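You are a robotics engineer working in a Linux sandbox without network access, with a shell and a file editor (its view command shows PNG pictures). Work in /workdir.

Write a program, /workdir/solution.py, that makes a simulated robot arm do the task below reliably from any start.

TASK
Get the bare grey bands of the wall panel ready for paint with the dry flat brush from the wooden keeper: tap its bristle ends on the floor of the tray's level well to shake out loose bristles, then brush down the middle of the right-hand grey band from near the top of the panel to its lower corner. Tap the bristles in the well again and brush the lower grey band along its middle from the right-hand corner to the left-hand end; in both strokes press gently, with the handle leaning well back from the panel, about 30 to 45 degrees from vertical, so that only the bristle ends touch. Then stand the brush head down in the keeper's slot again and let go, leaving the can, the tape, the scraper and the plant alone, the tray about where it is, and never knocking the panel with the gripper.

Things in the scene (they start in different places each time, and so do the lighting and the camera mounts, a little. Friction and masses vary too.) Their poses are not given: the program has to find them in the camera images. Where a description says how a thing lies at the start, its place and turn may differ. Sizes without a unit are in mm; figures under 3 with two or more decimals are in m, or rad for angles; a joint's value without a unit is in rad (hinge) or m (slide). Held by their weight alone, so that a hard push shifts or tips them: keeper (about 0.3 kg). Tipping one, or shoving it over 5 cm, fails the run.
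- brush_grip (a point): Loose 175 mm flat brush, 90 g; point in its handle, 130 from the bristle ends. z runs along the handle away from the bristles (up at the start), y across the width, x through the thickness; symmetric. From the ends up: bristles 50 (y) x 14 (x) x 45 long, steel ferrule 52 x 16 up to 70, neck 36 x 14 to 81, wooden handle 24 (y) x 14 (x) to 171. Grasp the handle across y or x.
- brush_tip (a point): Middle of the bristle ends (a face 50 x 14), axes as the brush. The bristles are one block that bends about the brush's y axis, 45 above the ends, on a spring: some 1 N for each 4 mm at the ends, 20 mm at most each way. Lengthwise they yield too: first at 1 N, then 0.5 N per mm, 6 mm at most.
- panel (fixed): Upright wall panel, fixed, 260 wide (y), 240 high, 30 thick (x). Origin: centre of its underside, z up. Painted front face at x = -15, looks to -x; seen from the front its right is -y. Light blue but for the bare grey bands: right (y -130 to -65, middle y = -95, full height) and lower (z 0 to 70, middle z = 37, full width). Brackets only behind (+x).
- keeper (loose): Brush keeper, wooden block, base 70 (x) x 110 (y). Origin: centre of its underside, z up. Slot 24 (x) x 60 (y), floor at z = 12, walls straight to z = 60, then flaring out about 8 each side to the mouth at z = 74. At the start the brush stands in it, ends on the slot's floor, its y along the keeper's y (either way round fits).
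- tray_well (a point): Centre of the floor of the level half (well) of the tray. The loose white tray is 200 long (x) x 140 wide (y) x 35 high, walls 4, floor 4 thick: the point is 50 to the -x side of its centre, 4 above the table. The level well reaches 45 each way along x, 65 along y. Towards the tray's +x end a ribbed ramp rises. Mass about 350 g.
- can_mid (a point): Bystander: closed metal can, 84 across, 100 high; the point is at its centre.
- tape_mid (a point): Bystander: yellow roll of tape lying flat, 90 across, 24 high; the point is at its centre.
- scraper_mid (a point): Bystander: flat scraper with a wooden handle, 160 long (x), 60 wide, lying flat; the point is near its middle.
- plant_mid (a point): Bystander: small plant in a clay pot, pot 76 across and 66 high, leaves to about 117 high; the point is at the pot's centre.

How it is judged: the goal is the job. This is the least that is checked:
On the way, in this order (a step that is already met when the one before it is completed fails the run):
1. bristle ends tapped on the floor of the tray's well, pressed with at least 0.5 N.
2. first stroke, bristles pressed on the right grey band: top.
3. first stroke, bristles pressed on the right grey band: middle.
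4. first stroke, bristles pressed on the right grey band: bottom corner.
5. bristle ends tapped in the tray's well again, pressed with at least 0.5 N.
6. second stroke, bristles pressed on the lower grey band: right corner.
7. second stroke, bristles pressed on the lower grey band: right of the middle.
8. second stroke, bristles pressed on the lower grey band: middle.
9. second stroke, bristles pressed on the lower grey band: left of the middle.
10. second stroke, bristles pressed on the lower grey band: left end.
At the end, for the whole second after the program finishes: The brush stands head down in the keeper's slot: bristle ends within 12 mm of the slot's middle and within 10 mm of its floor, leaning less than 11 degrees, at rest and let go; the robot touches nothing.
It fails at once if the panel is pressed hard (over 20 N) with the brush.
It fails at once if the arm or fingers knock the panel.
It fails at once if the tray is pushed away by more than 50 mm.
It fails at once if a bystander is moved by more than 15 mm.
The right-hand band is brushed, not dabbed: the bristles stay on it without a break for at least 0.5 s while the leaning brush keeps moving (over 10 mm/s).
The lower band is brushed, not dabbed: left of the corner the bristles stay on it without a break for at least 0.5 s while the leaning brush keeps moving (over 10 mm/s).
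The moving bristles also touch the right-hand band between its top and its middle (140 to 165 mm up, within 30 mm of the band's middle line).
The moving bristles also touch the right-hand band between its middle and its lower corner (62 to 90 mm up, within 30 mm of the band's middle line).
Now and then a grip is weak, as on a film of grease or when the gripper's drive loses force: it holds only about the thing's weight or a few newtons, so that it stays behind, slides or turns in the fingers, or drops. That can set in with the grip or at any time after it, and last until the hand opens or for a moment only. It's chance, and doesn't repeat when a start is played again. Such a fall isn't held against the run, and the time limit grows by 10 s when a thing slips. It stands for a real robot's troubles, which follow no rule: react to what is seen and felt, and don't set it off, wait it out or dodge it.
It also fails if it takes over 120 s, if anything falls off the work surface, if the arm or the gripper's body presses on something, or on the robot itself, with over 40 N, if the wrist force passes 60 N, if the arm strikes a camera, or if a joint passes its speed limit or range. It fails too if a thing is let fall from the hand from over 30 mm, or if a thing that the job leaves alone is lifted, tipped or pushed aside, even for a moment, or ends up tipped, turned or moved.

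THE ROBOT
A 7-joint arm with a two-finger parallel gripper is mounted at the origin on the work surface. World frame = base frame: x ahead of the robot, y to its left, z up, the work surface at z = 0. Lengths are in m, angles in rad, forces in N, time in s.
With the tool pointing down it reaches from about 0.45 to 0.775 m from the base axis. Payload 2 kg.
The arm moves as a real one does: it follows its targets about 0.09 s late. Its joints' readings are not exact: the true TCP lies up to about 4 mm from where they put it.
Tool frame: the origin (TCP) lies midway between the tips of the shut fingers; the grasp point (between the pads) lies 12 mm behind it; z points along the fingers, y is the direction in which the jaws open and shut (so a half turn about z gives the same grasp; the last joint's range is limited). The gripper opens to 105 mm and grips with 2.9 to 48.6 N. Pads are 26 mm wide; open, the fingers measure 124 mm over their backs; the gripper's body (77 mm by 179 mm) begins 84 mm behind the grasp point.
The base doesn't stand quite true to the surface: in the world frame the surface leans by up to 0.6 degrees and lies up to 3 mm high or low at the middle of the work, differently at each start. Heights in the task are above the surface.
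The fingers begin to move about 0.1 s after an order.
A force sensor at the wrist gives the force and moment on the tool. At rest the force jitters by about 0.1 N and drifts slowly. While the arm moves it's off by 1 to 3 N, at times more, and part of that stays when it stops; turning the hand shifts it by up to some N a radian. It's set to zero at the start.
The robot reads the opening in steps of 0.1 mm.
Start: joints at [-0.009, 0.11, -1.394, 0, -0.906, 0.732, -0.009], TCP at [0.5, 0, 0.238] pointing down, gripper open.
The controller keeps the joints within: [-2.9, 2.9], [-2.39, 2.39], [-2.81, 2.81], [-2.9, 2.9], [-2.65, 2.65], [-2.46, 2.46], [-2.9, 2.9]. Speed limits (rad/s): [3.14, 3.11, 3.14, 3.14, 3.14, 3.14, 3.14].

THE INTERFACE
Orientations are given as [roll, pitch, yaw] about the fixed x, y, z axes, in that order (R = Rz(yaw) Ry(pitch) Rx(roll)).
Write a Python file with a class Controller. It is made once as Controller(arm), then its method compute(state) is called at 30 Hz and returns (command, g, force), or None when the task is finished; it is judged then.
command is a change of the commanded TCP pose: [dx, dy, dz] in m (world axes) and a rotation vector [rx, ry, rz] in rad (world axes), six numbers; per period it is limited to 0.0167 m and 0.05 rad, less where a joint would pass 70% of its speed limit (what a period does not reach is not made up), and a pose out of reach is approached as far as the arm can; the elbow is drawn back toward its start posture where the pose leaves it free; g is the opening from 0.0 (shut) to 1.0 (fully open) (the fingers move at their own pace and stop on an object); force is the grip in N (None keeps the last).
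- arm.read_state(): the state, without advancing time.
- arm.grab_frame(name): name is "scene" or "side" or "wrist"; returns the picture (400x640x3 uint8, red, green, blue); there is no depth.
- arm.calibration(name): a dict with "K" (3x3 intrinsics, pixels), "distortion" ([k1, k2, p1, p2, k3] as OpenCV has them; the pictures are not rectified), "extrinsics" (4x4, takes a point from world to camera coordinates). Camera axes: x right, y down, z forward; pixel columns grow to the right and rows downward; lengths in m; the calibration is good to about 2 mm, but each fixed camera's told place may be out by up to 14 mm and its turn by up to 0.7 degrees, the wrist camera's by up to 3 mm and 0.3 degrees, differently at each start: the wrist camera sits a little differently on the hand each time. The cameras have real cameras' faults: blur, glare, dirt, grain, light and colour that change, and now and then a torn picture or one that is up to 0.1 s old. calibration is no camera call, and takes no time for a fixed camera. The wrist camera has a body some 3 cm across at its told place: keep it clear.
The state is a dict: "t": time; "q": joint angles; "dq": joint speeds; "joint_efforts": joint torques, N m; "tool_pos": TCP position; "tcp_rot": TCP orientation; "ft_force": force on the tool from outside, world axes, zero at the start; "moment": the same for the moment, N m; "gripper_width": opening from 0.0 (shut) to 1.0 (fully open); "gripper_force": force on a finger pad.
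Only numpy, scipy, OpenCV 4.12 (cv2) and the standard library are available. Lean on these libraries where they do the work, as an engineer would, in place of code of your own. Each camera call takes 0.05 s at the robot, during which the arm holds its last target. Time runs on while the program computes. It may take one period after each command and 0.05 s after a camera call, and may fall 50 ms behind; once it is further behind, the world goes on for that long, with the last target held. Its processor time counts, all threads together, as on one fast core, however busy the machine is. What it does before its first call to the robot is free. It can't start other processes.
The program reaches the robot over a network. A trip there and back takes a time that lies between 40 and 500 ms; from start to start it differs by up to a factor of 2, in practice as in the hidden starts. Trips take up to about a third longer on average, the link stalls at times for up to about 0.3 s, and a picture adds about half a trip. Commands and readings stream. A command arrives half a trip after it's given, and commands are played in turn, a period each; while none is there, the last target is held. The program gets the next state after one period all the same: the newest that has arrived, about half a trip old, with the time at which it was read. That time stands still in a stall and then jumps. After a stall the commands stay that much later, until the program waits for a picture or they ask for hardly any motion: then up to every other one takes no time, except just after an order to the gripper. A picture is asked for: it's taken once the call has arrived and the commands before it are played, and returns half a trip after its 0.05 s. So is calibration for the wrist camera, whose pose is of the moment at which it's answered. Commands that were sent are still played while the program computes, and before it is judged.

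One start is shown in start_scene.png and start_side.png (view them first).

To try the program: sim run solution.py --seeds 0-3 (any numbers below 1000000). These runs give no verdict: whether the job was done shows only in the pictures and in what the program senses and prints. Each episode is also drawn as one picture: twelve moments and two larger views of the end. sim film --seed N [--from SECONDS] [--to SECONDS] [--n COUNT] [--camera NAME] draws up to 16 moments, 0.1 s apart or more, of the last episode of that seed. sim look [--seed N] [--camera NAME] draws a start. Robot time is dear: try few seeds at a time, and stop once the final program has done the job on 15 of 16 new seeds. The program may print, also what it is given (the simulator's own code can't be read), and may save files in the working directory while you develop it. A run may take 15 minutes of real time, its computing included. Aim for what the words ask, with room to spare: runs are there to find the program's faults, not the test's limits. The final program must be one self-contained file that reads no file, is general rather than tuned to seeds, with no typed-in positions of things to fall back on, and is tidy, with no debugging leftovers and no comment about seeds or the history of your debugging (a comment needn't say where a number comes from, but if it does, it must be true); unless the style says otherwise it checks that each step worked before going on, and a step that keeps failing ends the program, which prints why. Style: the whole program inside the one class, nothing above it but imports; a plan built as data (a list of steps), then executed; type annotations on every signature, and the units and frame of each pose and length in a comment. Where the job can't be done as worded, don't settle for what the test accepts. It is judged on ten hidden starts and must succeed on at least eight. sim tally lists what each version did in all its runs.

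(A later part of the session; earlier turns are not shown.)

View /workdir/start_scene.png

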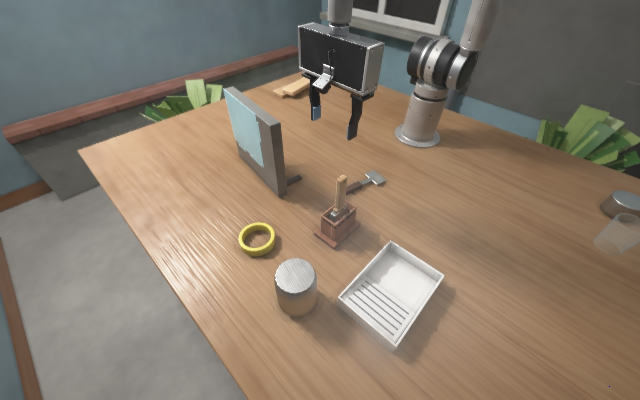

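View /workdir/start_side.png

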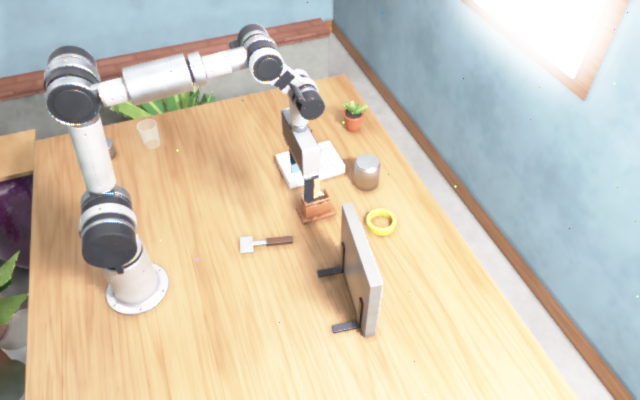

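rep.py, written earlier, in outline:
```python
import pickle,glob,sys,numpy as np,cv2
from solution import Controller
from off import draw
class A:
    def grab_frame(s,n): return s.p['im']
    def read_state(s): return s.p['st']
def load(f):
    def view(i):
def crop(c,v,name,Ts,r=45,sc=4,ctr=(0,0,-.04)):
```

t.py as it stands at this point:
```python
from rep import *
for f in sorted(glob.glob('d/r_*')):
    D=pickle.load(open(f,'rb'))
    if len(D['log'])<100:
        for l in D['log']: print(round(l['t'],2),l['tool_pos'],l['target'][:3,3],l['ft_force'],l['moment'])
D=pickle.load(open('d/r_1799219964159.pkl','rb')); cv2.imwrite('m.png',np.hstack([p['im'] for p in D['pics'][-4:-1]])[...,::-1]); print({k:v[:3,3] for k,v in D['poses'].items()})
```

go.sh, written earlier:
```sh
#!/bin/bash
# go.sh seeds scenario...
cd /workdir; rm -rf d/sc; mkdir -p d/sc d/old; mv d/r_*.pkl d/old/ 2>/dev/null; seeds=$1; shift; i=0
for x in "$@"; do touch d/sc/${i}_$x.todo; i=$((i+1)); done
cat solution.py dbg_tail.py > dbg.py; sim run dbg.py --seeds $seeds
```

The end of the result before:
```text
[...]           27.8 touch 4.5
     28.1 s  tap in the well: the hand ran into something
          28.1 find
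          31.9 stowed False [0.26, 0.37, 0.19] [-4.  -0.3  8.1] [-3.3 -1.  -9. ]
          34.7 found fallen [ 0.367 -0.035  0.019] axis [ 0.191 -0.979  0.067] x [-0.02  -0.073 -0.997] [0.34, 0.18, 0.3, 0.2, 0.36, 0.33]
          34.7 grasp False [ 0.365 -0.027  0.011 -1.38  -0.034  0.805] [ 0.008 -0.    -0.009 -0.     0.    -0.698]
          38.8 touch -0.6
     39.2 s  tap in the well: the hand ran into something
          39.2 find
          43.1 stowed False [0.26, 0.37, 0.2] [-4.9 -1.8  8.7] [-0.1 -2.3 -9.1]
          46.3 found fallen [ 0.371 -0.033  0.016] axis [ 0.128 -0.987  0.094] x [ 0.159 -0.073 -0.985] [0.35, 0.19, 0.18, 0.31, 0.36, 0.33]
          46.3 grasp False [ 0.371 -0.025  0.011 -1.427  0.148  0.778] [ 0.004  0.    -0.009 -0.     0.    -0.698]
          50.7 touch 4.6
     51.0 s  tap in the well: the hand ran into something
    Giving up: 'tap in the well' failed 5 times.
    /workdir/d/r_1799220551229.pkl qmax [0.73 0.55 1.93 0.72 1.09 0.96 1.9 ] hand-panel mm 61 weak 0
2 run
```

```bash
cd /workdir; cat > t.py <<'E'
from rep import *
D,c,view=load('d/r_1799220551229.pkl')
i=next(i for i,p in enumerate(D['pics']) if p['status']=='lost'); P=D['poses']; print({k:c.place(v)[:4] for k,v in P.items() if k!='brush'})
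cv2.imwrite('m.png',np.vstack([np.hstack([D['pics'][i+k]['im'] for k in (0,1,3)]),np.hstack([p['im'] for p in (D['pics'][-4],D['pics'][-3],D['pics'][1])])])[...,::-1])
for l in D['log'][::2]:
    if 26.6<l['t']<28.6: print(round(l['t'],2),l['tool_pos']*1e3,l['target'][:3,3]*1e3,l['ft_force'])
D,c,view=load('d/r_1799220489230.pkl')
for tilt in (41,45,49,53):
    c.in_hand=c.grip(np.radians(tilt)); c.status='held'; n=c.poses['panel'][:3,0]
    T=[c.stroke_pose(*p) for p in (*c.RIGHT_BAND,*c.LOWER_BAND)]
    print(tilt,'lean',[round(float(np.degrees(np.arccos((t@c.in_hand)[2,2])))) for t in T],'reach',np.array([c.reach(c.shifted(t,-.025*n)) for t in T]),'gap',np.array([c.distance(c.body(t,False),'panel') for t in T]))
r=[]
for f in glob.glob('d/old/r_*')+glob.glob('d/r_*'):
    p=pickle.load(open(f,'rb'))['poses'].get('panel')
    if p is not None: r.append((round(np.hypot(*p[:2,3]),3),round(np.degrees(np.arctan2(p[1,3],p[0,3])))))
print(np.array(sorted(set(r))).T)
E
python3 t.py
```

View /workdir/m.png

```text
{'panel': array([ 0.575, -0.235, -0.001,  3.072]), 'tray': array([ 0.503,  0.039, -0.003, -0.328]), 'keeper': array([ 0.606,  0.182, -0.009,  2.124]), 'tray walls': array([ 0.503,  0.039, -0.003, -0.328]), 'plant': array([ 0.668,  0.359,  0.   , -0.   ]), 'tape': array([ 0.734, -0.058,  0.   , -0.   ]), 'can': array([ 0.784,  0.14 , -0.005,  0.123]), 'scraper': array([ 0.469, -0.202, -0.004, -2.238])}
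26.64 [365.834 -28.281  47.731] [366.735 -29.349  23.001] [ 0.3    0.658 -0.07 ]
26.69 [365.926 -28.348  47.639] [366.735 -29.349  23.001] [0.212 0.987 0.05 ]
26.77 [367.904 -30.172  43.48 ] [366.735 -29.349  23.001] [0.194 0.491 0.701]
26.84 [368.293 -30.766  35.472] [366.735 -29.349  23.001] [ 0.025  0.425 -0.765]
26.89 [367.39  -30.148  29.849] [366.735 -29.349  23.001] [ 0.387 -0.044 -1.034]
26.97 [366.124 -29.196  24.576] [366.735 -29.349  23.001] [-0.213  1.088 -0.853]
27.02 [365.899 -29.035  23.218] [366.735 -29.349  23.001] [ 0.076  0.71  -0.908]
27.11 [366.046 -29.174  22.889] [366.735 -29.349  22.001] [ 0.034  0.646 -0.487]
27.18 [366.122 -29.239  22.831] [366.735 -29.349  21.001] [ 0.167  0.629 -0.439]
27.23 [366.155 -29.271  22.795] [366.735 -29.349  20.001] [ 0.043  0.714 -0.339]
27.29 [366.188 -29.3    22.765] [366.735 -29.349  19.001] [ 0.128  0.867 -0.433]
27.38 [366.27  -29.373  22.686] [366.735 -29.349  18.001] [ 0.089  0.594 -0.314]
27.42 [366.366 -29.461  22.592] [366.735 -29.349  17.642] [ 0.273  0.719 -0.551]
27.48 [366.473 -29.562  22.311] [366.735 -29.349  17.361] [-0.055  0.763 -0.208]
27.57 [366.676 -29.842  21.05 ] [366.735 -29.349  16.472] [ 0.189  0.795 -0.152]
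27.63 [366.674 -29.919  19.86 ] [366.735 -29.349  15.472] [ 0.164  0.306 -0.281]
27.7 [366.573 -29.854  18.867] [366.735 -29.349  14.472] [ 0.597 -0.486  2.267]
27.77 [366.376 -29.643  18.546] [366.732 -29.352  14.03 ] [ 1.073 -1.12   6.17 ]
27.82 [366.37  -29.529  18.488] [366.696 -29.381  14.693] [ 0.176 -1.747  6.665]
27.89 [366.359 -29.177  18.33 ] [366.61  -29.451  16.262] [-0.059 -2.141 10.911]
27.93 [366.351 -28.876  18.2  ] [366.501 -29.541  18.256] [-0.61  -2.715 14.445]
28.02 [366.391 -28.199  17.952] [366.416 -29.611  19.825] [-0.927 -4.221 21.541]
28.07 [366.442 -27.845  17.838] [366.379 -29.64   20.488] [-1.397 -4.867 24.098]
28.16 [366.456 -27.824  17.828] [366.379 -29.64   20.488] [-1.606 -4.593 23.671]
28.24 [366.458 -27.831  17.835] [366.379 -29.64   20.488] [-1.641 -3.934 22.308]
28.3 [366.505 -27.917  18.139] [366.379 -29.64   20.488] [-2.553  1.011 10.328]
28.38 [366.928 -28.336  18.631] [366.379 -29.64   20.488] [-0.952  0.994  3.937]
28.43 [367.123 -28.525  18.867] [366.379 -29.64   20.488] [-0.671  1.033  1.746]
28.51 [367.312 -28.715  19.052] [366.379 -29.64   20.488] [-0.222  0.535 -0.362]
28.57 [367.472 -28.927  19.348] [366.379 -29.64   20.488] [ 0.019  0.659 -0.396]
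41 lean [34, 38, 38, 34] reach [-0.019  0.013  0.013 -0.016] gap [0.094 0.042 0.042 0.028]
45 lean [34, 39, 39, 34] reach [0.002 0.028 0.028 0.004] gap [0.094 0.038 0.038 0.02 ]
49 lean [36, 39, 39, 36] reach [0.01  0.05  0.05  0.012] gap [0.095 0.03  0.03  0.02 ]
53 lean [39, 39, 39, 39] reach [0.013 0.071 0.071 0.013] gap [0.097 0.021 0.021 0.021]
[[  0.491   0.519   0.521   0.53    0.536   0.547   0.549   0.57    0.575   0.576   0.582   0.587   0.595   0.598   0.599   0.603   0.606   0.607   0.611   0.621   0.625   0.632   0.633   0.646
    0.648   0.648   0.662   0.67    0.677   0.678   0.718]
 [-20.    -28.    -29.    -39.    -26.    -32.    -38.    -25.    -30.    -27.    -33.    -27.    -30.    -40.    -27.    -38.    -31.    -27.    -39.    -22.    -20.    -33.    -34.    -17.
  -30.    -27.    -15.    -24.    -30.    -20.    -27.   ]]
```

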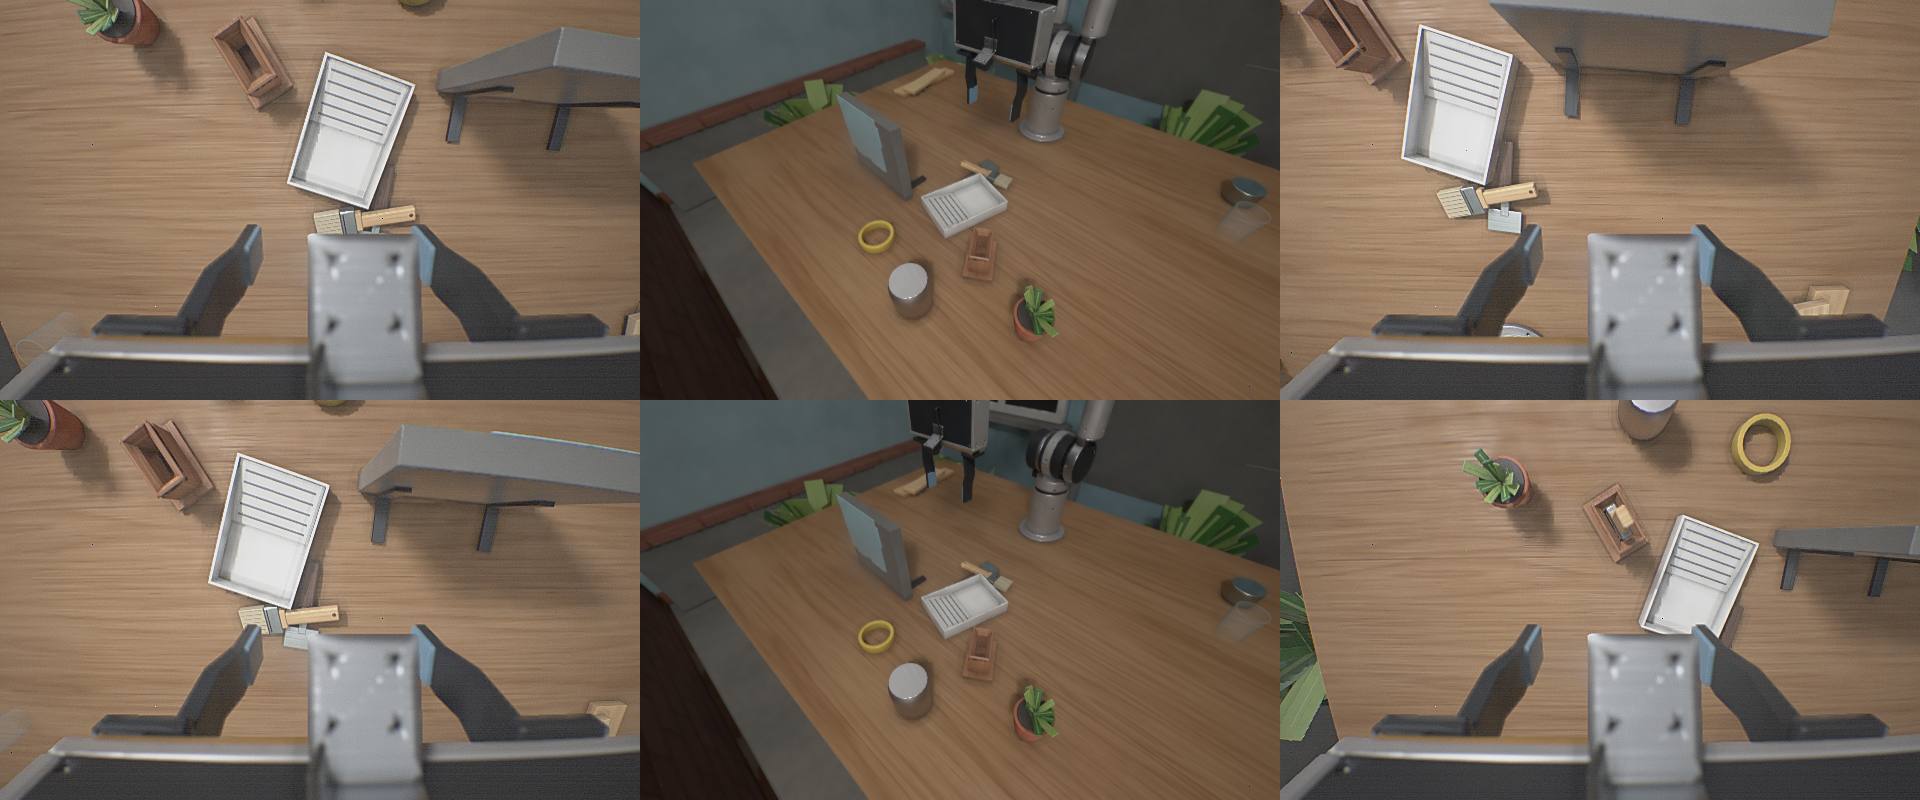

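```bash
cd /workdir && cat -n solution.py | sed -n 1,520p
```

```bash
cd /workdir && cat -n solution.py | sed -n 520,1100p
```

```bash
cd /workdir && cat mock.py go.sh dbg_tail.py ed.py rep.py; sim tally
```

```text
     1	import itertools
     2	from collections import deque
     3	from typing import Any, Generator, Iterable, Optional, Sequence
     4	
     5	import cv2
     6	import numpy as np
     7	from scipy.optimize import differential_evolution
     8	from scipy.spatial.transform import Rotation
     9	
    10	
    11	class Controller:
    12	    """Dusts the panel's two grey bands with the brush and stands the brush back in its keeper.
    13	
    14	    Units are m, rad, N and s unless a comment says otherwise. A pose is a 4x4 matrix, in the
    15	    world frame unless a comment says otherwise; the variable "tool" is a pose of the TCP.
    16	    A place is a pose written as (x, y, z, heading, roll, pitch): R = Rz(heading) Rx(roll) Ry(pitch).
    17	    A span gives the half-widths of a search, as a place in the thing's own frame. The things' frames
    18	    are those of the task; the brush's is at brush_grip, the tray's at the centre of its underside.
    19	
    20	    The brush is gripped across its width with the hand tilted. A hand that points nearly straight
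    21	    down then leans the handle back from the panel, whose face looks away from the robot.
    22	    """
    23	
    24	    Motion = Generator[np.ndarray, None, Any]  # yields one command (m, rad; world axes) a period
    25	    View = dict[str, Any]                      # a picture with its camera and its edge maps
    26	    Shape = dict[str, np.ndarray]              # boxes and edge samples (m, the thing's frame)
    27	
    28	    class Fault(Exception):
    29	        """A step did not work."""
    30	
    31	    # Robot.
    32	    RATE = 30.0                                # Hz
    33	    DOWN = np.diag([-1.0, 1.0, -1.0, 1.0])     # TCP pose that points down, wrist camera towards +x
    34	    SHOULDER = np.array([0.0, 0.0, 0.271])     # m, world
    35	    WRIST_BACK = 0.327                         # m, tool frame: TCP back to the last bending joint
    36	    SENSOR_BACK = 0.20                         # m, tool frame: TCP back to the force sensor
    37	    PAD_BACK = 0.012                           # m, tool frame: TCP back to the grasp point
    38	    LINKS = (0.355, 0.470)                     # m, shoulder to elbow, elbow to wrist
    39	    REACH = (0.30, 0.835)                      # m, usable distance from shoulder to wrist
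    40	    TWIST = 2.7                                # rad, usable turn of the last joint
    41	    JOINT_SPEED = 1.5                          # rad/s, well below where commands are cut short
    42	    JAWS = 0.105                               # m, full opening
    43	    GRIP_FORCE = 45.0                          # N
    44	    CRASH_FORCE = 14.0                         # N, a wrist force that stops any move
    45	    LOOKOUTS = ((0.485, -0.18, 0.375), (0.51, 0.20, 0.32))  # m, world: TCP over each half of the reach
    46	    HAND_OUTLINE = np.array([                  # pixels, wrist picture: hidden by the open hand
    47	        (0, 400), (0, 345), (75, 345), (80, 318), (170, 312), (190, 262), (240, 218), (275, 222),
    48	        (275, 290), (235, 335), (295, 335), (295, 226), (405, 226), (410, 216), (440, 218),
    49	        (505, 275), (535, 310), (625, 314), (640, 340), (640, 400)])
    50	
    51	    # Job.
    52	    GROUNDWARD = np.array([0.0, 0.0, -1.0])    # world
    53	    TILTS = np.radians([41, 37, 33])           # rad, hand against handle in a working grip
    54	    TIP = 0.130                                # m, brush frame: grip down to the bristle ends
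    55	    HANDLE = 0.024                             # m, brush frame: the handle's width (y)
    56	    SLOT_FLOOR = 0.012                         # m, keeper frame (z)
    57	    WELL = (-0.050, 0.0, 0.004)                # m, tray frame
    58	    FACE = -0.015                              # m, panel frame (x)
    59	    RIGHT_BAND = ((-0.095, 0.212), (-0.095, 0.035))  # m, panel frame: a stroke's (y, z), from and to
    60	    LOWER_BAND = ((-0.097, 0.036), (0.102, 0.036))   # m, panel frame: a stroke's (y, z), from and to
    61	    CLUTTER = 0.120                            # m, world: no loose thing but the brush is taller
    62	    TRAVEL = 0.145                             # m, world: lowest point of what travels
    63	    STANDOFF = 0.025                           # m, bristles to the panel's face before a stroke
    64	    PRESS = 2.2                                # N, on the panel during a stroke
    65	    BRISTLES = 400.0                           # N/m, the leaning bristles along the panel's normal
    66	    ATTEMPTS = 5                               # of one step
    67	    LAST_LOOK = 108.0                          # s, after this there is no time to check the end
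    68	
    69	    BINS = 12                                  # edge directions in an edge map
    70	
    71	    def __init__(self, arm: Any) -> None:
    72	        cv2.setNumThreads(1)
    73	        self.arm = arm
    74	        self.shapes = self.build_shapes()
    75	        self.poses: dict[str, np.ndarray] = {}       # thing -> pose, world
    76	        self.cameras: dict[str, dict] = {}           # extrinsics from world; the wrist's from tool
    77	        self.first_views: dict[str, Controller.View] = {}
    78	        self.status = "unseen"                       # of the brush: later a key of remedies
    79	        self.grasp_heading = 0.0                     # rad, world: the hand's at the last grasp
    80	        self.slips = 0                               # seen since the last grasp
    81	        self.face_range = (-0.014, 0.022)            # m, panel frame (x): about the face as seen
    82	        self.in_hand = np.eye(4)                     # the brush's pose, tool frame
    83	        self.slides = np.array([                     # poses it can slip to, tool frame
    84	            self.grip(tilt, (x, 0, z)) for tilt, x, z in itertools.product(
    85	                np.radians(np.arange(-100, 101, 4)), (-0.006, 0, 0.006), np.arange(-5, 7) * 0.008)])
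    86	        self.target = np.eye(4)                      # commanded TCP pose, world
    87	        self.opening = self.JAWS                     # m, commanded
    88	        self.grip_force: Optional[float] = None      # N, commanded
    89	        self.force_zero = np.zeros(3)                # N, world axes: the reading in free air
    90	        self.state: dict = {}
    91	        self.wrenches: deque = deque(maxlen=6)       # latest force (N) and moment (N m), world axes
    92	        self.remedies = {                            # state of the brush -> what to do about it
    93	            "lost": self.find_brush,                 # out of the hand, whereabouts unknown
    94	            "fallen": self.pick_up,                  # found outside the keeper
    95	            "stowed": self.pick_up,                  # standing in the keeper
    96	            "slipped": self.inspect_grip,            # in the hand, perhaps no longer as gripped
    97	            "awry": self.stow,                       # in the hand, but the grip is unfit for work
    98	            "held": self.stow,                       # in the hand, fit for work
    99	        }
   100	        self.program = self.execute(self.build_plan())
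   101	
   102	    # ------------------------------------------------------------------ plan
   103	
   104	    def build_plan(self) -> list[dict]:
   105	        """Each step: its action, its arguments and the states of the brush it can start from."""
   106	        steps = [
   107	            ("survey the table", self.survey, (), ("unseen",)),
   108	            ("take the brush", self.pick_up, (), ("stowed", "fallen")),
   109	            ("tap in the well", self.tap, (), ("held",)),
   110	            ("brush the right-hand band", self.stroke, self.RIGHT_BAND, ("held",)),
   111	            ("tap in the well again", self.tap, (), ("held",)),
   112	            ("brush the lower band", self.stroke, self.LOWER_BAND, ("held",)),
   113	            ("put the brush back", self.stow, (), ("held", "awry", "stowed")),
   114	            ("see that it stands", self.confirm, (), ("stowed",)),
   115	        ]
   116	        return [dict(zip(("name", "action", "args", "needs"), step)) for step in steps]
   117	
   118	    def execute(self, plan: list[dict]) -> Motion:
   119	        """Runs the steps; after a fault it gets the brush back under control and repeats one."""
   120	        self.target = self.tcp()
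   121	        for step in plan:
   122	            for _ in range(self.ATTEMPTS):
   123	                try:
   124	                    while self.status not in step["needs"]:
   125	                        yield from self.remedies[self.status]()
   126	                    yield from step["action"](*step["args"])
   127	                    print(f"{self.state['t']:5.1f} s  done: {step['name']}")
   128	                    break
   129	                except self.Fault as fault:
   130	                    print(f"{self.state['t']:5.1f} s  {step['name']}: {fault}")
   131	            else:
   132	                print(f"Giving up: '{step['name']}' failed {self.ATTEMPTS} times.")
   133	                return
   134	
   135	    def compute(self, state: dict) -> Optional[tuple[np.ndarray, float, Optional[float]]]:
   136	        if state["t"] != self.state.get("t"):
   137	            self.wrenches.append(np.r_[state["ft_force"], state["moment"]])
   138	        self.state = state
   139	        command = next(self.program, None)
   140	        return None if command is None else (command, self.opening / self.JAWS, self.grip_force)
   141	
   142	    # ------------------------------------------------------------------ steps
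   143	
   144	    def survey(self) -> Motion:
   145	        """Finds the panel, the tray and the keeper, and corrects the fixed cameras against them."""
   146	        high = self.at_least(0.35)  # m, world: well above the panel
   147	        right, left = (self.pose((*spot, 0, 0, -0.07)) @ self.DOWN for spot in self.LOOKOUTS)
   148	        yield from self.move([high, right], guarded=False)
   149	        self.force_zero = self.wrench()[:3]  # the sensor may have been zeroed with a finger touching
   150	        self.cameras = {name: dict(self.arm.calibration(name)) for name in ("scene", "side", "wrist")}
   151	        self.state = self.arm.read_state()
   152	        self.cameras["wrist"]["extrinsics"] = self.cameras["wrist"]["extrinsics"] @ self.tcp()
   153	        close = [self.look("wrist")]
   154	        yield from self.move([left])
   155	        close.append(self.look("wrist"))
   156	        fixed = [self.look("scene"), self.look("side")]
   157	
   158	        found = {"panel": self.search(close + fixed, "panel", 0.010, 5,
   159	                                      span=(0.012, 0.03, 0.006, 0.1, 0, 0)),
   160	                 "tray": self.search(close, "tray", 0.010, 6),
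   161	                 "full keeper": self.search(close, "full keeper", 0.007, 12)}
   162	        for name, (pose, _) in found.items():
   163	            pose, _ = self.refine(close, name, pose, (0.008, 0.020, 0.008, 0.05, 0, 0), 1, 30)
   164	            pose, _ = self.refine(close, name, pose, (0.004, 0.004, 0.006, 0.04, 0, 0), 0, 30)
   165	            if max(self.support(view, self.visible(view, name, pose), pose[None], 1)[0]
   166	                   for view in close) < 0.18:
   167	                raise self.Fault(f"the {name} is not in sight")
   168	            self.poses[name.split()[-1]] = pose
   169	        self.poses["brush"] = self.stowed_pose()
   170	        for view in fixed:
   171	            self.correct_camera(view)
   172	        self.first_views = {view["camera"]: view for view in fixed}
   173	        self.first_views.update(right=close[0], left=close[1])
   174	        self.orient("panel", close + fixed)
   175	        self.orient("tray", close + fixed)
   176	        self.status = "stowed"
   177	
   178	    def pick_up(self) -> Motion:
   179	        """Takes the brush out of the keeper or, if it fell, from where it is."""
   180	        grasp, in_hand, fit_for_work = self.choose_grasp()
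   181	        lying = grasp[2, 3] < 0.06  # m, world
   182	        self.opening = 0.039 if lying else 0.060  # m
   183	        at_handle = np.linalg.norm((grasp - self.target)[:3, 3]) < 0.05  # m: just after letting go
   184	        if not (at_handle and grasp[:3, 1] @ self.target[:3, 1] > 0.98):
   185	            over = 0.09  # m, world: up from the grasp to over the handle's end
   186	            yield from self.travel(self.lifted(self.raised(grasp, over)), over * at_handle)
   187	        try:
   188	            felt = 0.012 * lying  # m, world: the last of the way down, where the table may be met
   189	            yield from self.move([self.raised(grasp, felt)], speed=0.16)
   190	            if lying:
   191	                met = yield from self.touch(self.GROUNDWARD, felt, 4.0, self.wrench(), by_moment=False)
   192	                yield from self.move([self.raised(self.tcp(), 0.002) if met is not None else grasp])
   193	            self.opening, self.grip_force = 0.0, self.GRIP_FORCE
   194	            yield from self.await_fingers()
   195	            if abs(self.width() - self.HANDLE) > 0.004:  # m
   196	                raise self.Fault("the fingers missed the handle")
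   197	        except self.Fault:
   198	            self.status = "lost"
   199	            raise
   200	        self.in_hand, self.slips = in_hand, 0
   201	        self.grasp_heading = self.place(grasp @ self.DOWN)[3]
   202	        self.status = "held" if fit_for_work else "awry"
   203	        yield from self.move([self.lifted(self.target)], speed=0.2, settle=fit_for_work)
   204	        if fit_for_work:
   205	            self.check_grip()
   206	
   207	    def tap(self) -> Motion:
   208	        """Presses the upright brush's bristle ends on the floor of the well."""
   209	        upright = self.choose_tapping()
   210	        yield from self.travel(self.lifted(self.tool_for(upright)))
   211	        self.check_grip()
   212	        above, below = 0.011, 0.015  # m, world: the floor is felt for this far about its seen height
   213	        yield from self.move([self.raised(self.tool_for(upright), above)], speed=0.2)
   214	        unloaded = self.wrench()
   215	        yield from self.touch(self.GROUNDWARD, above + below, 1.0, unloaded)
   216	        yield from self.wait(0.2)
   217	        if self.pressure(self.GROUNDWARD, unloaded, True) < 0.8:  # N
   218	            self.status = "slipped"
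   219	            raise self.Fault("the bristles did not press on the well's floor")
   220	
   221	    def stroke(self, start: Sequence[float], end: Sequence[float]) -> Motion:
   222	        """Brushes the panel from start to end, each (y, z) in m in the panel frame."""
   223	        inward = self.poses["panel"][:3, 0]
   224	        before = self.shifted(self.stroke_pose(*start), -self.STANDOFF * inward)
< truncated lines 225-293 >
...s."""
   294	        yield from self.settle()
   295	        heights = np.linspace(max(0, 0.29 - self.target[2, 3]), 0, 6)  # m, world: highest first
   296	        poses = [self.raised(self.target, height) for height in heights]
   297	        yield from self.move([next((pose for pose in poses if self.reach(pose) > 0), self.target)],
   298	                             speed=0.18)
   299	        self.measure_grip()
   300	        self.slips += 1
   301	        self.status = "awry" if self.grip_flaw() else "held"
   302	
   303	    def find_brush(self) -> Motion:
   304	        """Looks for a brush that is no longer in the hand, starting where it was last known."""
   305	        self.opening = max(self.width(), self.HANDLE) + 0.015  # m: just clear of the handle
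   306	        yield from self.await_fingers()
   307	        yield from self.settle()
   308	        yield from self.move([self.at_least(0.21)], settle=False)  # m, world: over a standing brush
   309	        self.opening = self.JAWS
   310	        last_known = self.poses["brush"][:3, 3]
   311	        close = [(yield from self.look_down_at(last_known))]
   312	        fixed = [self.look("scene"), self.look("side")]
   313	        if self.sees_brush_stowed(close + fixed, 0.3):
   314	            self.status = "stowed"
   315	            return
   316	        if "can" not in self.poses:
   317	            self.find_bystanders()
   318	        changed = [self.novel(view) for view in fixed]
   319	        pose, score = self.search_fallen([self.without(close[0], ("panel", "keeper")), *changed], last_known)
   320	        if score < 0.27 and self.sees_brush_stowed(close + fixed, 0.22):
   321	            self.status = "stowed"
   322	            return
   323	        self.poses["brush"] = pose
   324	        aside = pose[:3, 3] + (0, 0.10 if self.target[1, 3] < pose[1, 3] else -0.10, 0)  # m, world
   325	        views = [*close, (yield from self.look_down_at(aside)), *changed]
   326	        pose, _ = self.refine(views, "brush", pose, (0.02, 0.01, 0.012, 0.4, 0.1, 0.2), 1, 40)
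   327	        pose, score = self.refine(views, "brush", pose, (0.005, 0.005, 0.005, 0.15, 0.04, 0.06), 0)
   328	        if score < 0.2:
   329	            raise self.Fault("the fallen brush is not in sight")
   330	        self.poses["brush"], self.status = pose, "fallen"
   331	
   332	    # ------------------------------------------------------------------ choice of poses
   333	
   334	    def grip(self, tilt: float, offset: Sequence[float] = (0, 0, 0)) -> np.ndarray:
   335	        """The brush's pose, tool frame, for a hand tilted about the jaws' axis against the handle.
   336	
   337	        offset: the grasp point in m, brush frame.
   338	        """
   339	        return np.linalg.inv(self.pose((*offset, 0, 0, -tilt)) @ self.DOWN
   340	                             @ self.pose((0, 0, self.PAD_BACK)))
   341	
   342	    def tool_for(self, brush: np.ndarray) -> np.ndarray:
   343	        """The TCP pose that puts the held brush at a pose (both world)."""
   344	        return brush @ np.linalg.inv(self.in_hand)
   345	
   346	    def stowed_pose(self) -> np.ndarray:
   347	        """The pose (world) of the brush standing in the middle of the slot."""
   348	        return self.poses["keeper"] @ self.pose((0, 0, self.SLOT_FLOOR + self.TIP))
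   349	
   350	    def choose_tapping(self) -> np.ndarray:
   351	        """The pose (world) of the brush upright in the well, turned so that the hand has room."""
   352	        well = (self.poses["tray"] @ self.pose(self.WELL))[:3, 3]
   353	        panel_heading = self.place(self.poses["panel"] @ self.pose((0, 0, 0, np.pi)))[3]
   354	        hand_heading = self.place(self.target @ self.DOWN)[3]
   355	        options = []
   356	        for heading in np.radians(np.arange(-120, 121, 10)):
   357	            brush = self.pose((*well, heading)) @ self.pose((0, 0, self.TIP))
   358	            tool = self.tool_for(brush)
   359	            swing = abs(heading - hand_heading) + 1.2 * abs(heading - panel_heading)
   360	            options.append((min(self.margin([tool, self.lifted(tool)]), 0.04) - 0.003 * swing, brush))
   361	        return max(options, key=lambda option: option[0])[1]
   362	
   363	    def choose_stowing(self, in_hand: np.ndarray) -> tuple[float, np.ndarray]:
   364	        """The margin (m) and TCP pose (world) to stand the brush, by choice as it was taken."""
   365	        options = []
   366	        for turn in (0, np.pi):
   367	            tool = self.stowed_pose() @ self.pose((0, 0, 0, turn)) @ np.linalg.inv(in_hand)
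   368	            margin = self.margin([tool, self.raised(tool, self.TRAVEL - self.SLOT_FLOOR)],
   369	                                 self.bystanders())
   370	            swing = abs(self.place(tool @ self.DOWN)[3] - self.grasp_heading)
   371	            options.append((min(margin, 0.010) - 0.003 * swing, margin, tool))
   372	        return max(options, key=lambda option: option[0])[1:]
   373	
   374	    def choose_grasp(self) -> tuple[np.ndarray, np.ndarray, bool]:
   375	        """The TCP pose (world), the brush's pose (tool frame) and whether that suits the strokes.
   376	
   377	        An upright brush gets a working grip if there is room; else any that takes it to the keeper.
   378	        """
   379	        upright = self.poses["brush"][2, 2] > 0.9
   380	        surface = np.mean([self.poses[name][2, 3] for name in ("panel", "tray", "keeper")])
   381	        floor = max(surface, self.poses["brush"][2, 3] - 0.03)  # m, world: under the handle
   382	        self.poses["tray walls"] = self.poses["tray"]
   383	        things = ["keeper", "tray walls", *self.bystanders()]
   384	        # Tilts (rad), places along the handle (m, brush frame) and whether they suit the strokes.
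   385	        working = self.TILTS if upright else (), (0,), True
   386	        rescue = np.radians(np.arange(-100, 101, 10)), (0, -0.018, -0.033, 0.022), False
   387	        for tilts, offsets, fit_for_work in (working, rescue):
   388	            best = (-np.inf,)
   389	            for tilt, along, turn in itertools.product(tilts, offsets, (0, np.pi)):
   390	                brush = self.poses["brush"] @ self.pose((0, 0, 0, turn))
   391	                tool = brush @ np.linalg.inv(self.grip(tilt, (0, 0, along)))
   392	                if tool[2, 2] > -0.6 or self.reach(tool) < 0:
   393	                    continue
   394	                awkward = (0.006 * abs(tilt - self.TILTS[0] * fit_for_work) + 0.1 * abs(along)
   395	                           + 0.002 * abs(self.place(tool @ self.DOWN)[3]))  # m of margin it is worth
   396	                if 0.015 - awkward < best[0]:
   397	                    continue
   398	                lowest = tool[2, 3] - 0.013 * abs(tool[2, 0]) - 0.030 * abs(tool[2, 1])  # m: fingertips
   399	                tool = self.raised(tool, max(0, floor + 0.002 - lowest))
   400	                in_hand = np.linalg.inv(tool) @ brush
   401	                way_up = [self.raised(tool, z) for z in (0, 0.04, 0.09, 0.14)]  # m, world
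   402	                margin = min(self.margin(way_up, things), self.choose_stowing(in_hand)[0])
   403	                worth = min(margin, 0.015) - awkward
   404	                if margin > 0 and worth > best[0]:
   405	                    best = (worth, tool, in_hand, fit_for_work)
   406	            if len(best) > 1:
   407	                return best[1:]
   408	        raise self.Fault("there is no room to grasp the brush")
   409	
   410	    def stroke_pose(self, y: float, z: float) -> np.ndarray:
   411	        """TCP pose (world) with the leaning bristles just on the face at y, z (m, panel frame)."""
   412	        for lean in np.radians([39, 38, 37, 36, 35, 34]):
   413	            half_thickness = 0.007 * np.cos(lean)  # m, panel frame (x): of the bristles
   414	            ends = self.poses["panel"] @ self.pose((self.FACE - half_thickness, y, z, np.pi, 0, lean))
   415	            tool = self.tool_for(ends @ self.pose((0, 0, self.TIP)))
   416	            if self.reach(self.shifted(tool, -self.STANDOFF * self.poses["panel"][:3, 0])) > 0.01:
   417	                break
   418	        return tool
   419	
   420	    def along_panel(self, tool: np.ndarray, y: float) -> np.ndarray:
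   421	        """The shift (m, world) that takes a TCP pose (world) rightwards to y (m, panel frame)."""
   422	        panel = self.poses["panel"]
   423	        return min(0, y - (np.linalg.inv(panel) @ tool)[1, 3]) * panel[:3, 1]
   424	
   425	    def bystanders(self) -> list[str]:
   426	        """Those that have been found; they are only looked for after a fall."""
   427	        return [name for name in ("can", "tape", "scraper", "plant") if name in self.poses]
   428	
   429	    def holding(self) -> bool:
   430	        return self.status in ("held", "slipped", "awry")
   431	
   432	    def posture(self, tools: np.ndarray) -> dict[str, np.ndarray]:
   433	        """Roughly how the arm stands at TCP poses (world): points in m, world; angles in rad."""
   434	        tools = tools.reshape(-1, 4, 4)
   435	        wrist = tools[:, :3, 3] - self.WRIST_BACK * tools[:, :3, 2] - self.SHOULDER
   436	        distance = np.linalg.norm(wrist, axis=1)
   437	        upper, lower = self.LINKS
   438	        cosine = (upper ** 2 + distance ** 2 - lower ** 2) / (2 * upper * distance)
   439	        bend = np.arccos(np.clip(cosine, -1, 1))
   440	        azimuth, pitch = np.arctan2(wrist[:, 1], wrist[:, 0]), np.arccos(wrist[:, 2] / distance) - bend
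   441	        elbow = Rotation.from_euler("ZY", np.c_[azimuth, pitch]).apply((0, 0, upper))
   442	        hinge = np.einsum("ni,nij->nj", np.cross(wrist - elbow, tools[:, :3, 2]), tools[:, :3, :3])
   443	        forearm = np.vstack([self.SHOULDER + elbow + share * (wrist - elbow) for share in (0.3, 0.55, 0.8)])
   444	        return {"distance": distance, "azimuth": azimuth, "bend": bend, "forearm": forearm,
   445	                "twist": np.arctan2(hinge[:, 0], hinge[:, 1]),       # of the last joint
   446	                "kink": np.linalg.norm(hinge, axis=1) / lower}       # 0 with the wrist straight
   447	
   448	    def reach(self, tools: np.ndarray) -> float:
   449	        """The least room (m; angles scaled to m) that TCP poses (world) leave the arm."""
   450	        arm = self.posture(tools)
   451	        return float(min(arm["distance"].min() - self.REACH[0], self.REACH[1] - arm["distance"].max(),
   452	                         0.2 * (self.TWIST - np.abs(arm["twist"]).max()),
   453	                         0.25 * (arm["kink"].min() - 0.3),
   454	                         self.distance(arm["forearm"], "panel") - 0.08))
   455	
   456	    def body(self, tools: np.ndarray, with_brush: bool) -> np.ndarray:
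   457	        """Points (m, world) on the hand, and on the held brush, at TCP poses (world)."""
   458	        points = self.shapes["hand"]["edges"][:, :3]
   459	        if with_brush:
   460	            points = np.vstack([points, self.apply(self.in_hand, self.shapes["brush"]["sparse"])])
   461	        return np.vstack([self.apply(tool, points) for tool in tools.reshape(-1, 4, 4)])
   462	
   463	    def distance(self, points: np.ndarray, name: str) -> float:
   464	        """The least distance (m, negative inside) of points (m, world) from a thing."""
   465	        local = self.apply(np.linalg.inv(self.poses[name]), points)
   466	        if name in ("can", "tape", "plant"):  # round
   467	            local = np.c_[np.hypot(local[:, 0], local[:, 1]), np.zeros(len(local)), local[:, 2]]
   468	        least = np.inf
   469	        for low, high in self.shapes[name]["boxes"]:
   470	            gap = np.maximum(low - local, local - high)
   471	            outside = np.linalg.norm(np.maximum(gap, 0), axis=1)
   472	            least = min(least, (outside + np.minimum(gap.max(axis=1), 0)).min())
   473	        return float(least)
   474	
   475	    def margin(self, tools: Sequence[np.ndarray], things: Sequence[str] = ()) -> float:
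   476	        """The least room (m) of the hand at TCP poses (world): reach, panel and other things."""
   477	        tools = np.array(tools)
   478	        points = self.body(tools, False)
   479	        low = points[points[:, 2] < self.CLUTTER + 0.04]
   480	        wrist_height = (tools[:, 2, 3] - self.WRIST_BACK * tools[:, 2, 2]).min()
   481	        return min(self.reach(tools), self.distance(points, "panel") - 0.008, wrist_height - 0.075,
   482	                   *(self.distance(low, name) for name in things if len(low)))
   483	
   484	    def room(self, tools: np.ndarray) -> float:
   485	        """The least room (m) while travelling through TCP poses (world)."""
   486	        points = self.body(tools, self.holding())
   487	        things = ["panel"] + ["brush"] * (self.status in ("stowed", "fallen"))
   488	        return min(self.reach(tools) + 0.02, points[:, 2].min() - self.CLUTTER + 0.005,
   489	                   *(self.distance(points, name) for name in things))
   490	
   491	    def at_least(self, height: float) -> np.ndarray:
   492	        """The commanded TCP pose (world), raised to a height (m, world) if it is below it."""
   493	        return self.raised(self.target, max(0, height - self.target[2, 3]))
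   494	
   495	    def lifted(self, tool: np.ndarray) -> np.ndarray:
   496	        """A TCP pose (world), raised until the hand and what it holds are at travelling height."""
   497	        return self.raised(tool, max(0, self.TRAVEL - self.body(tool, self.holding())[:, 2].min()))
   498	
   499	    # ------------------------------------------------------------------ motion
   500	
   501	    def command(self, tool: np.ndarray, guarded: bool = True) -> Motion:
   502	        """One period's command towards a TCP pose (world); watches for a drop and for a crash."""
   503	        if guarded and self.holding():
   504	            self.poses["brush"] = self.tcp() @ self.in_hand
   505	            if abs(self.width() - self.HANDLE) > 0.006:  # m
   506	                self.status = "lost"
   507	                raise self.Fault("the brush is no longer between the fingers")
   508	        sinking = tool[2, 3] < self.target[2, 3] + 1e-4
   509	        if guarded and sinking and np.linalg.norm(self.wrench(2)[:3] - self.force_zero) > self.CRASH_FORCE:
   510	            raise self.Fault("the hand ran into something")
   511	        turn = Rotation.from_matrix(tool[:3, :3] @ self.target[:3, :3].T).as_rotvec()
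   512	        step = np.r_[tool[:3, 3] - self.target[:3, 3], turn]
   513	        self.target = tool
   514	        yield step
   515	
   516	    def wait(self, seconds: float) -> Motion:
   517	        for _ in range(round(seconds * self.RATE)):
   518	            yield from self.command(self.target)
   519	
   520	    def path(self, tools: Sequence[np.ndarray], speed: float, ramp: float = 0.4) -> np.ndarray:
```

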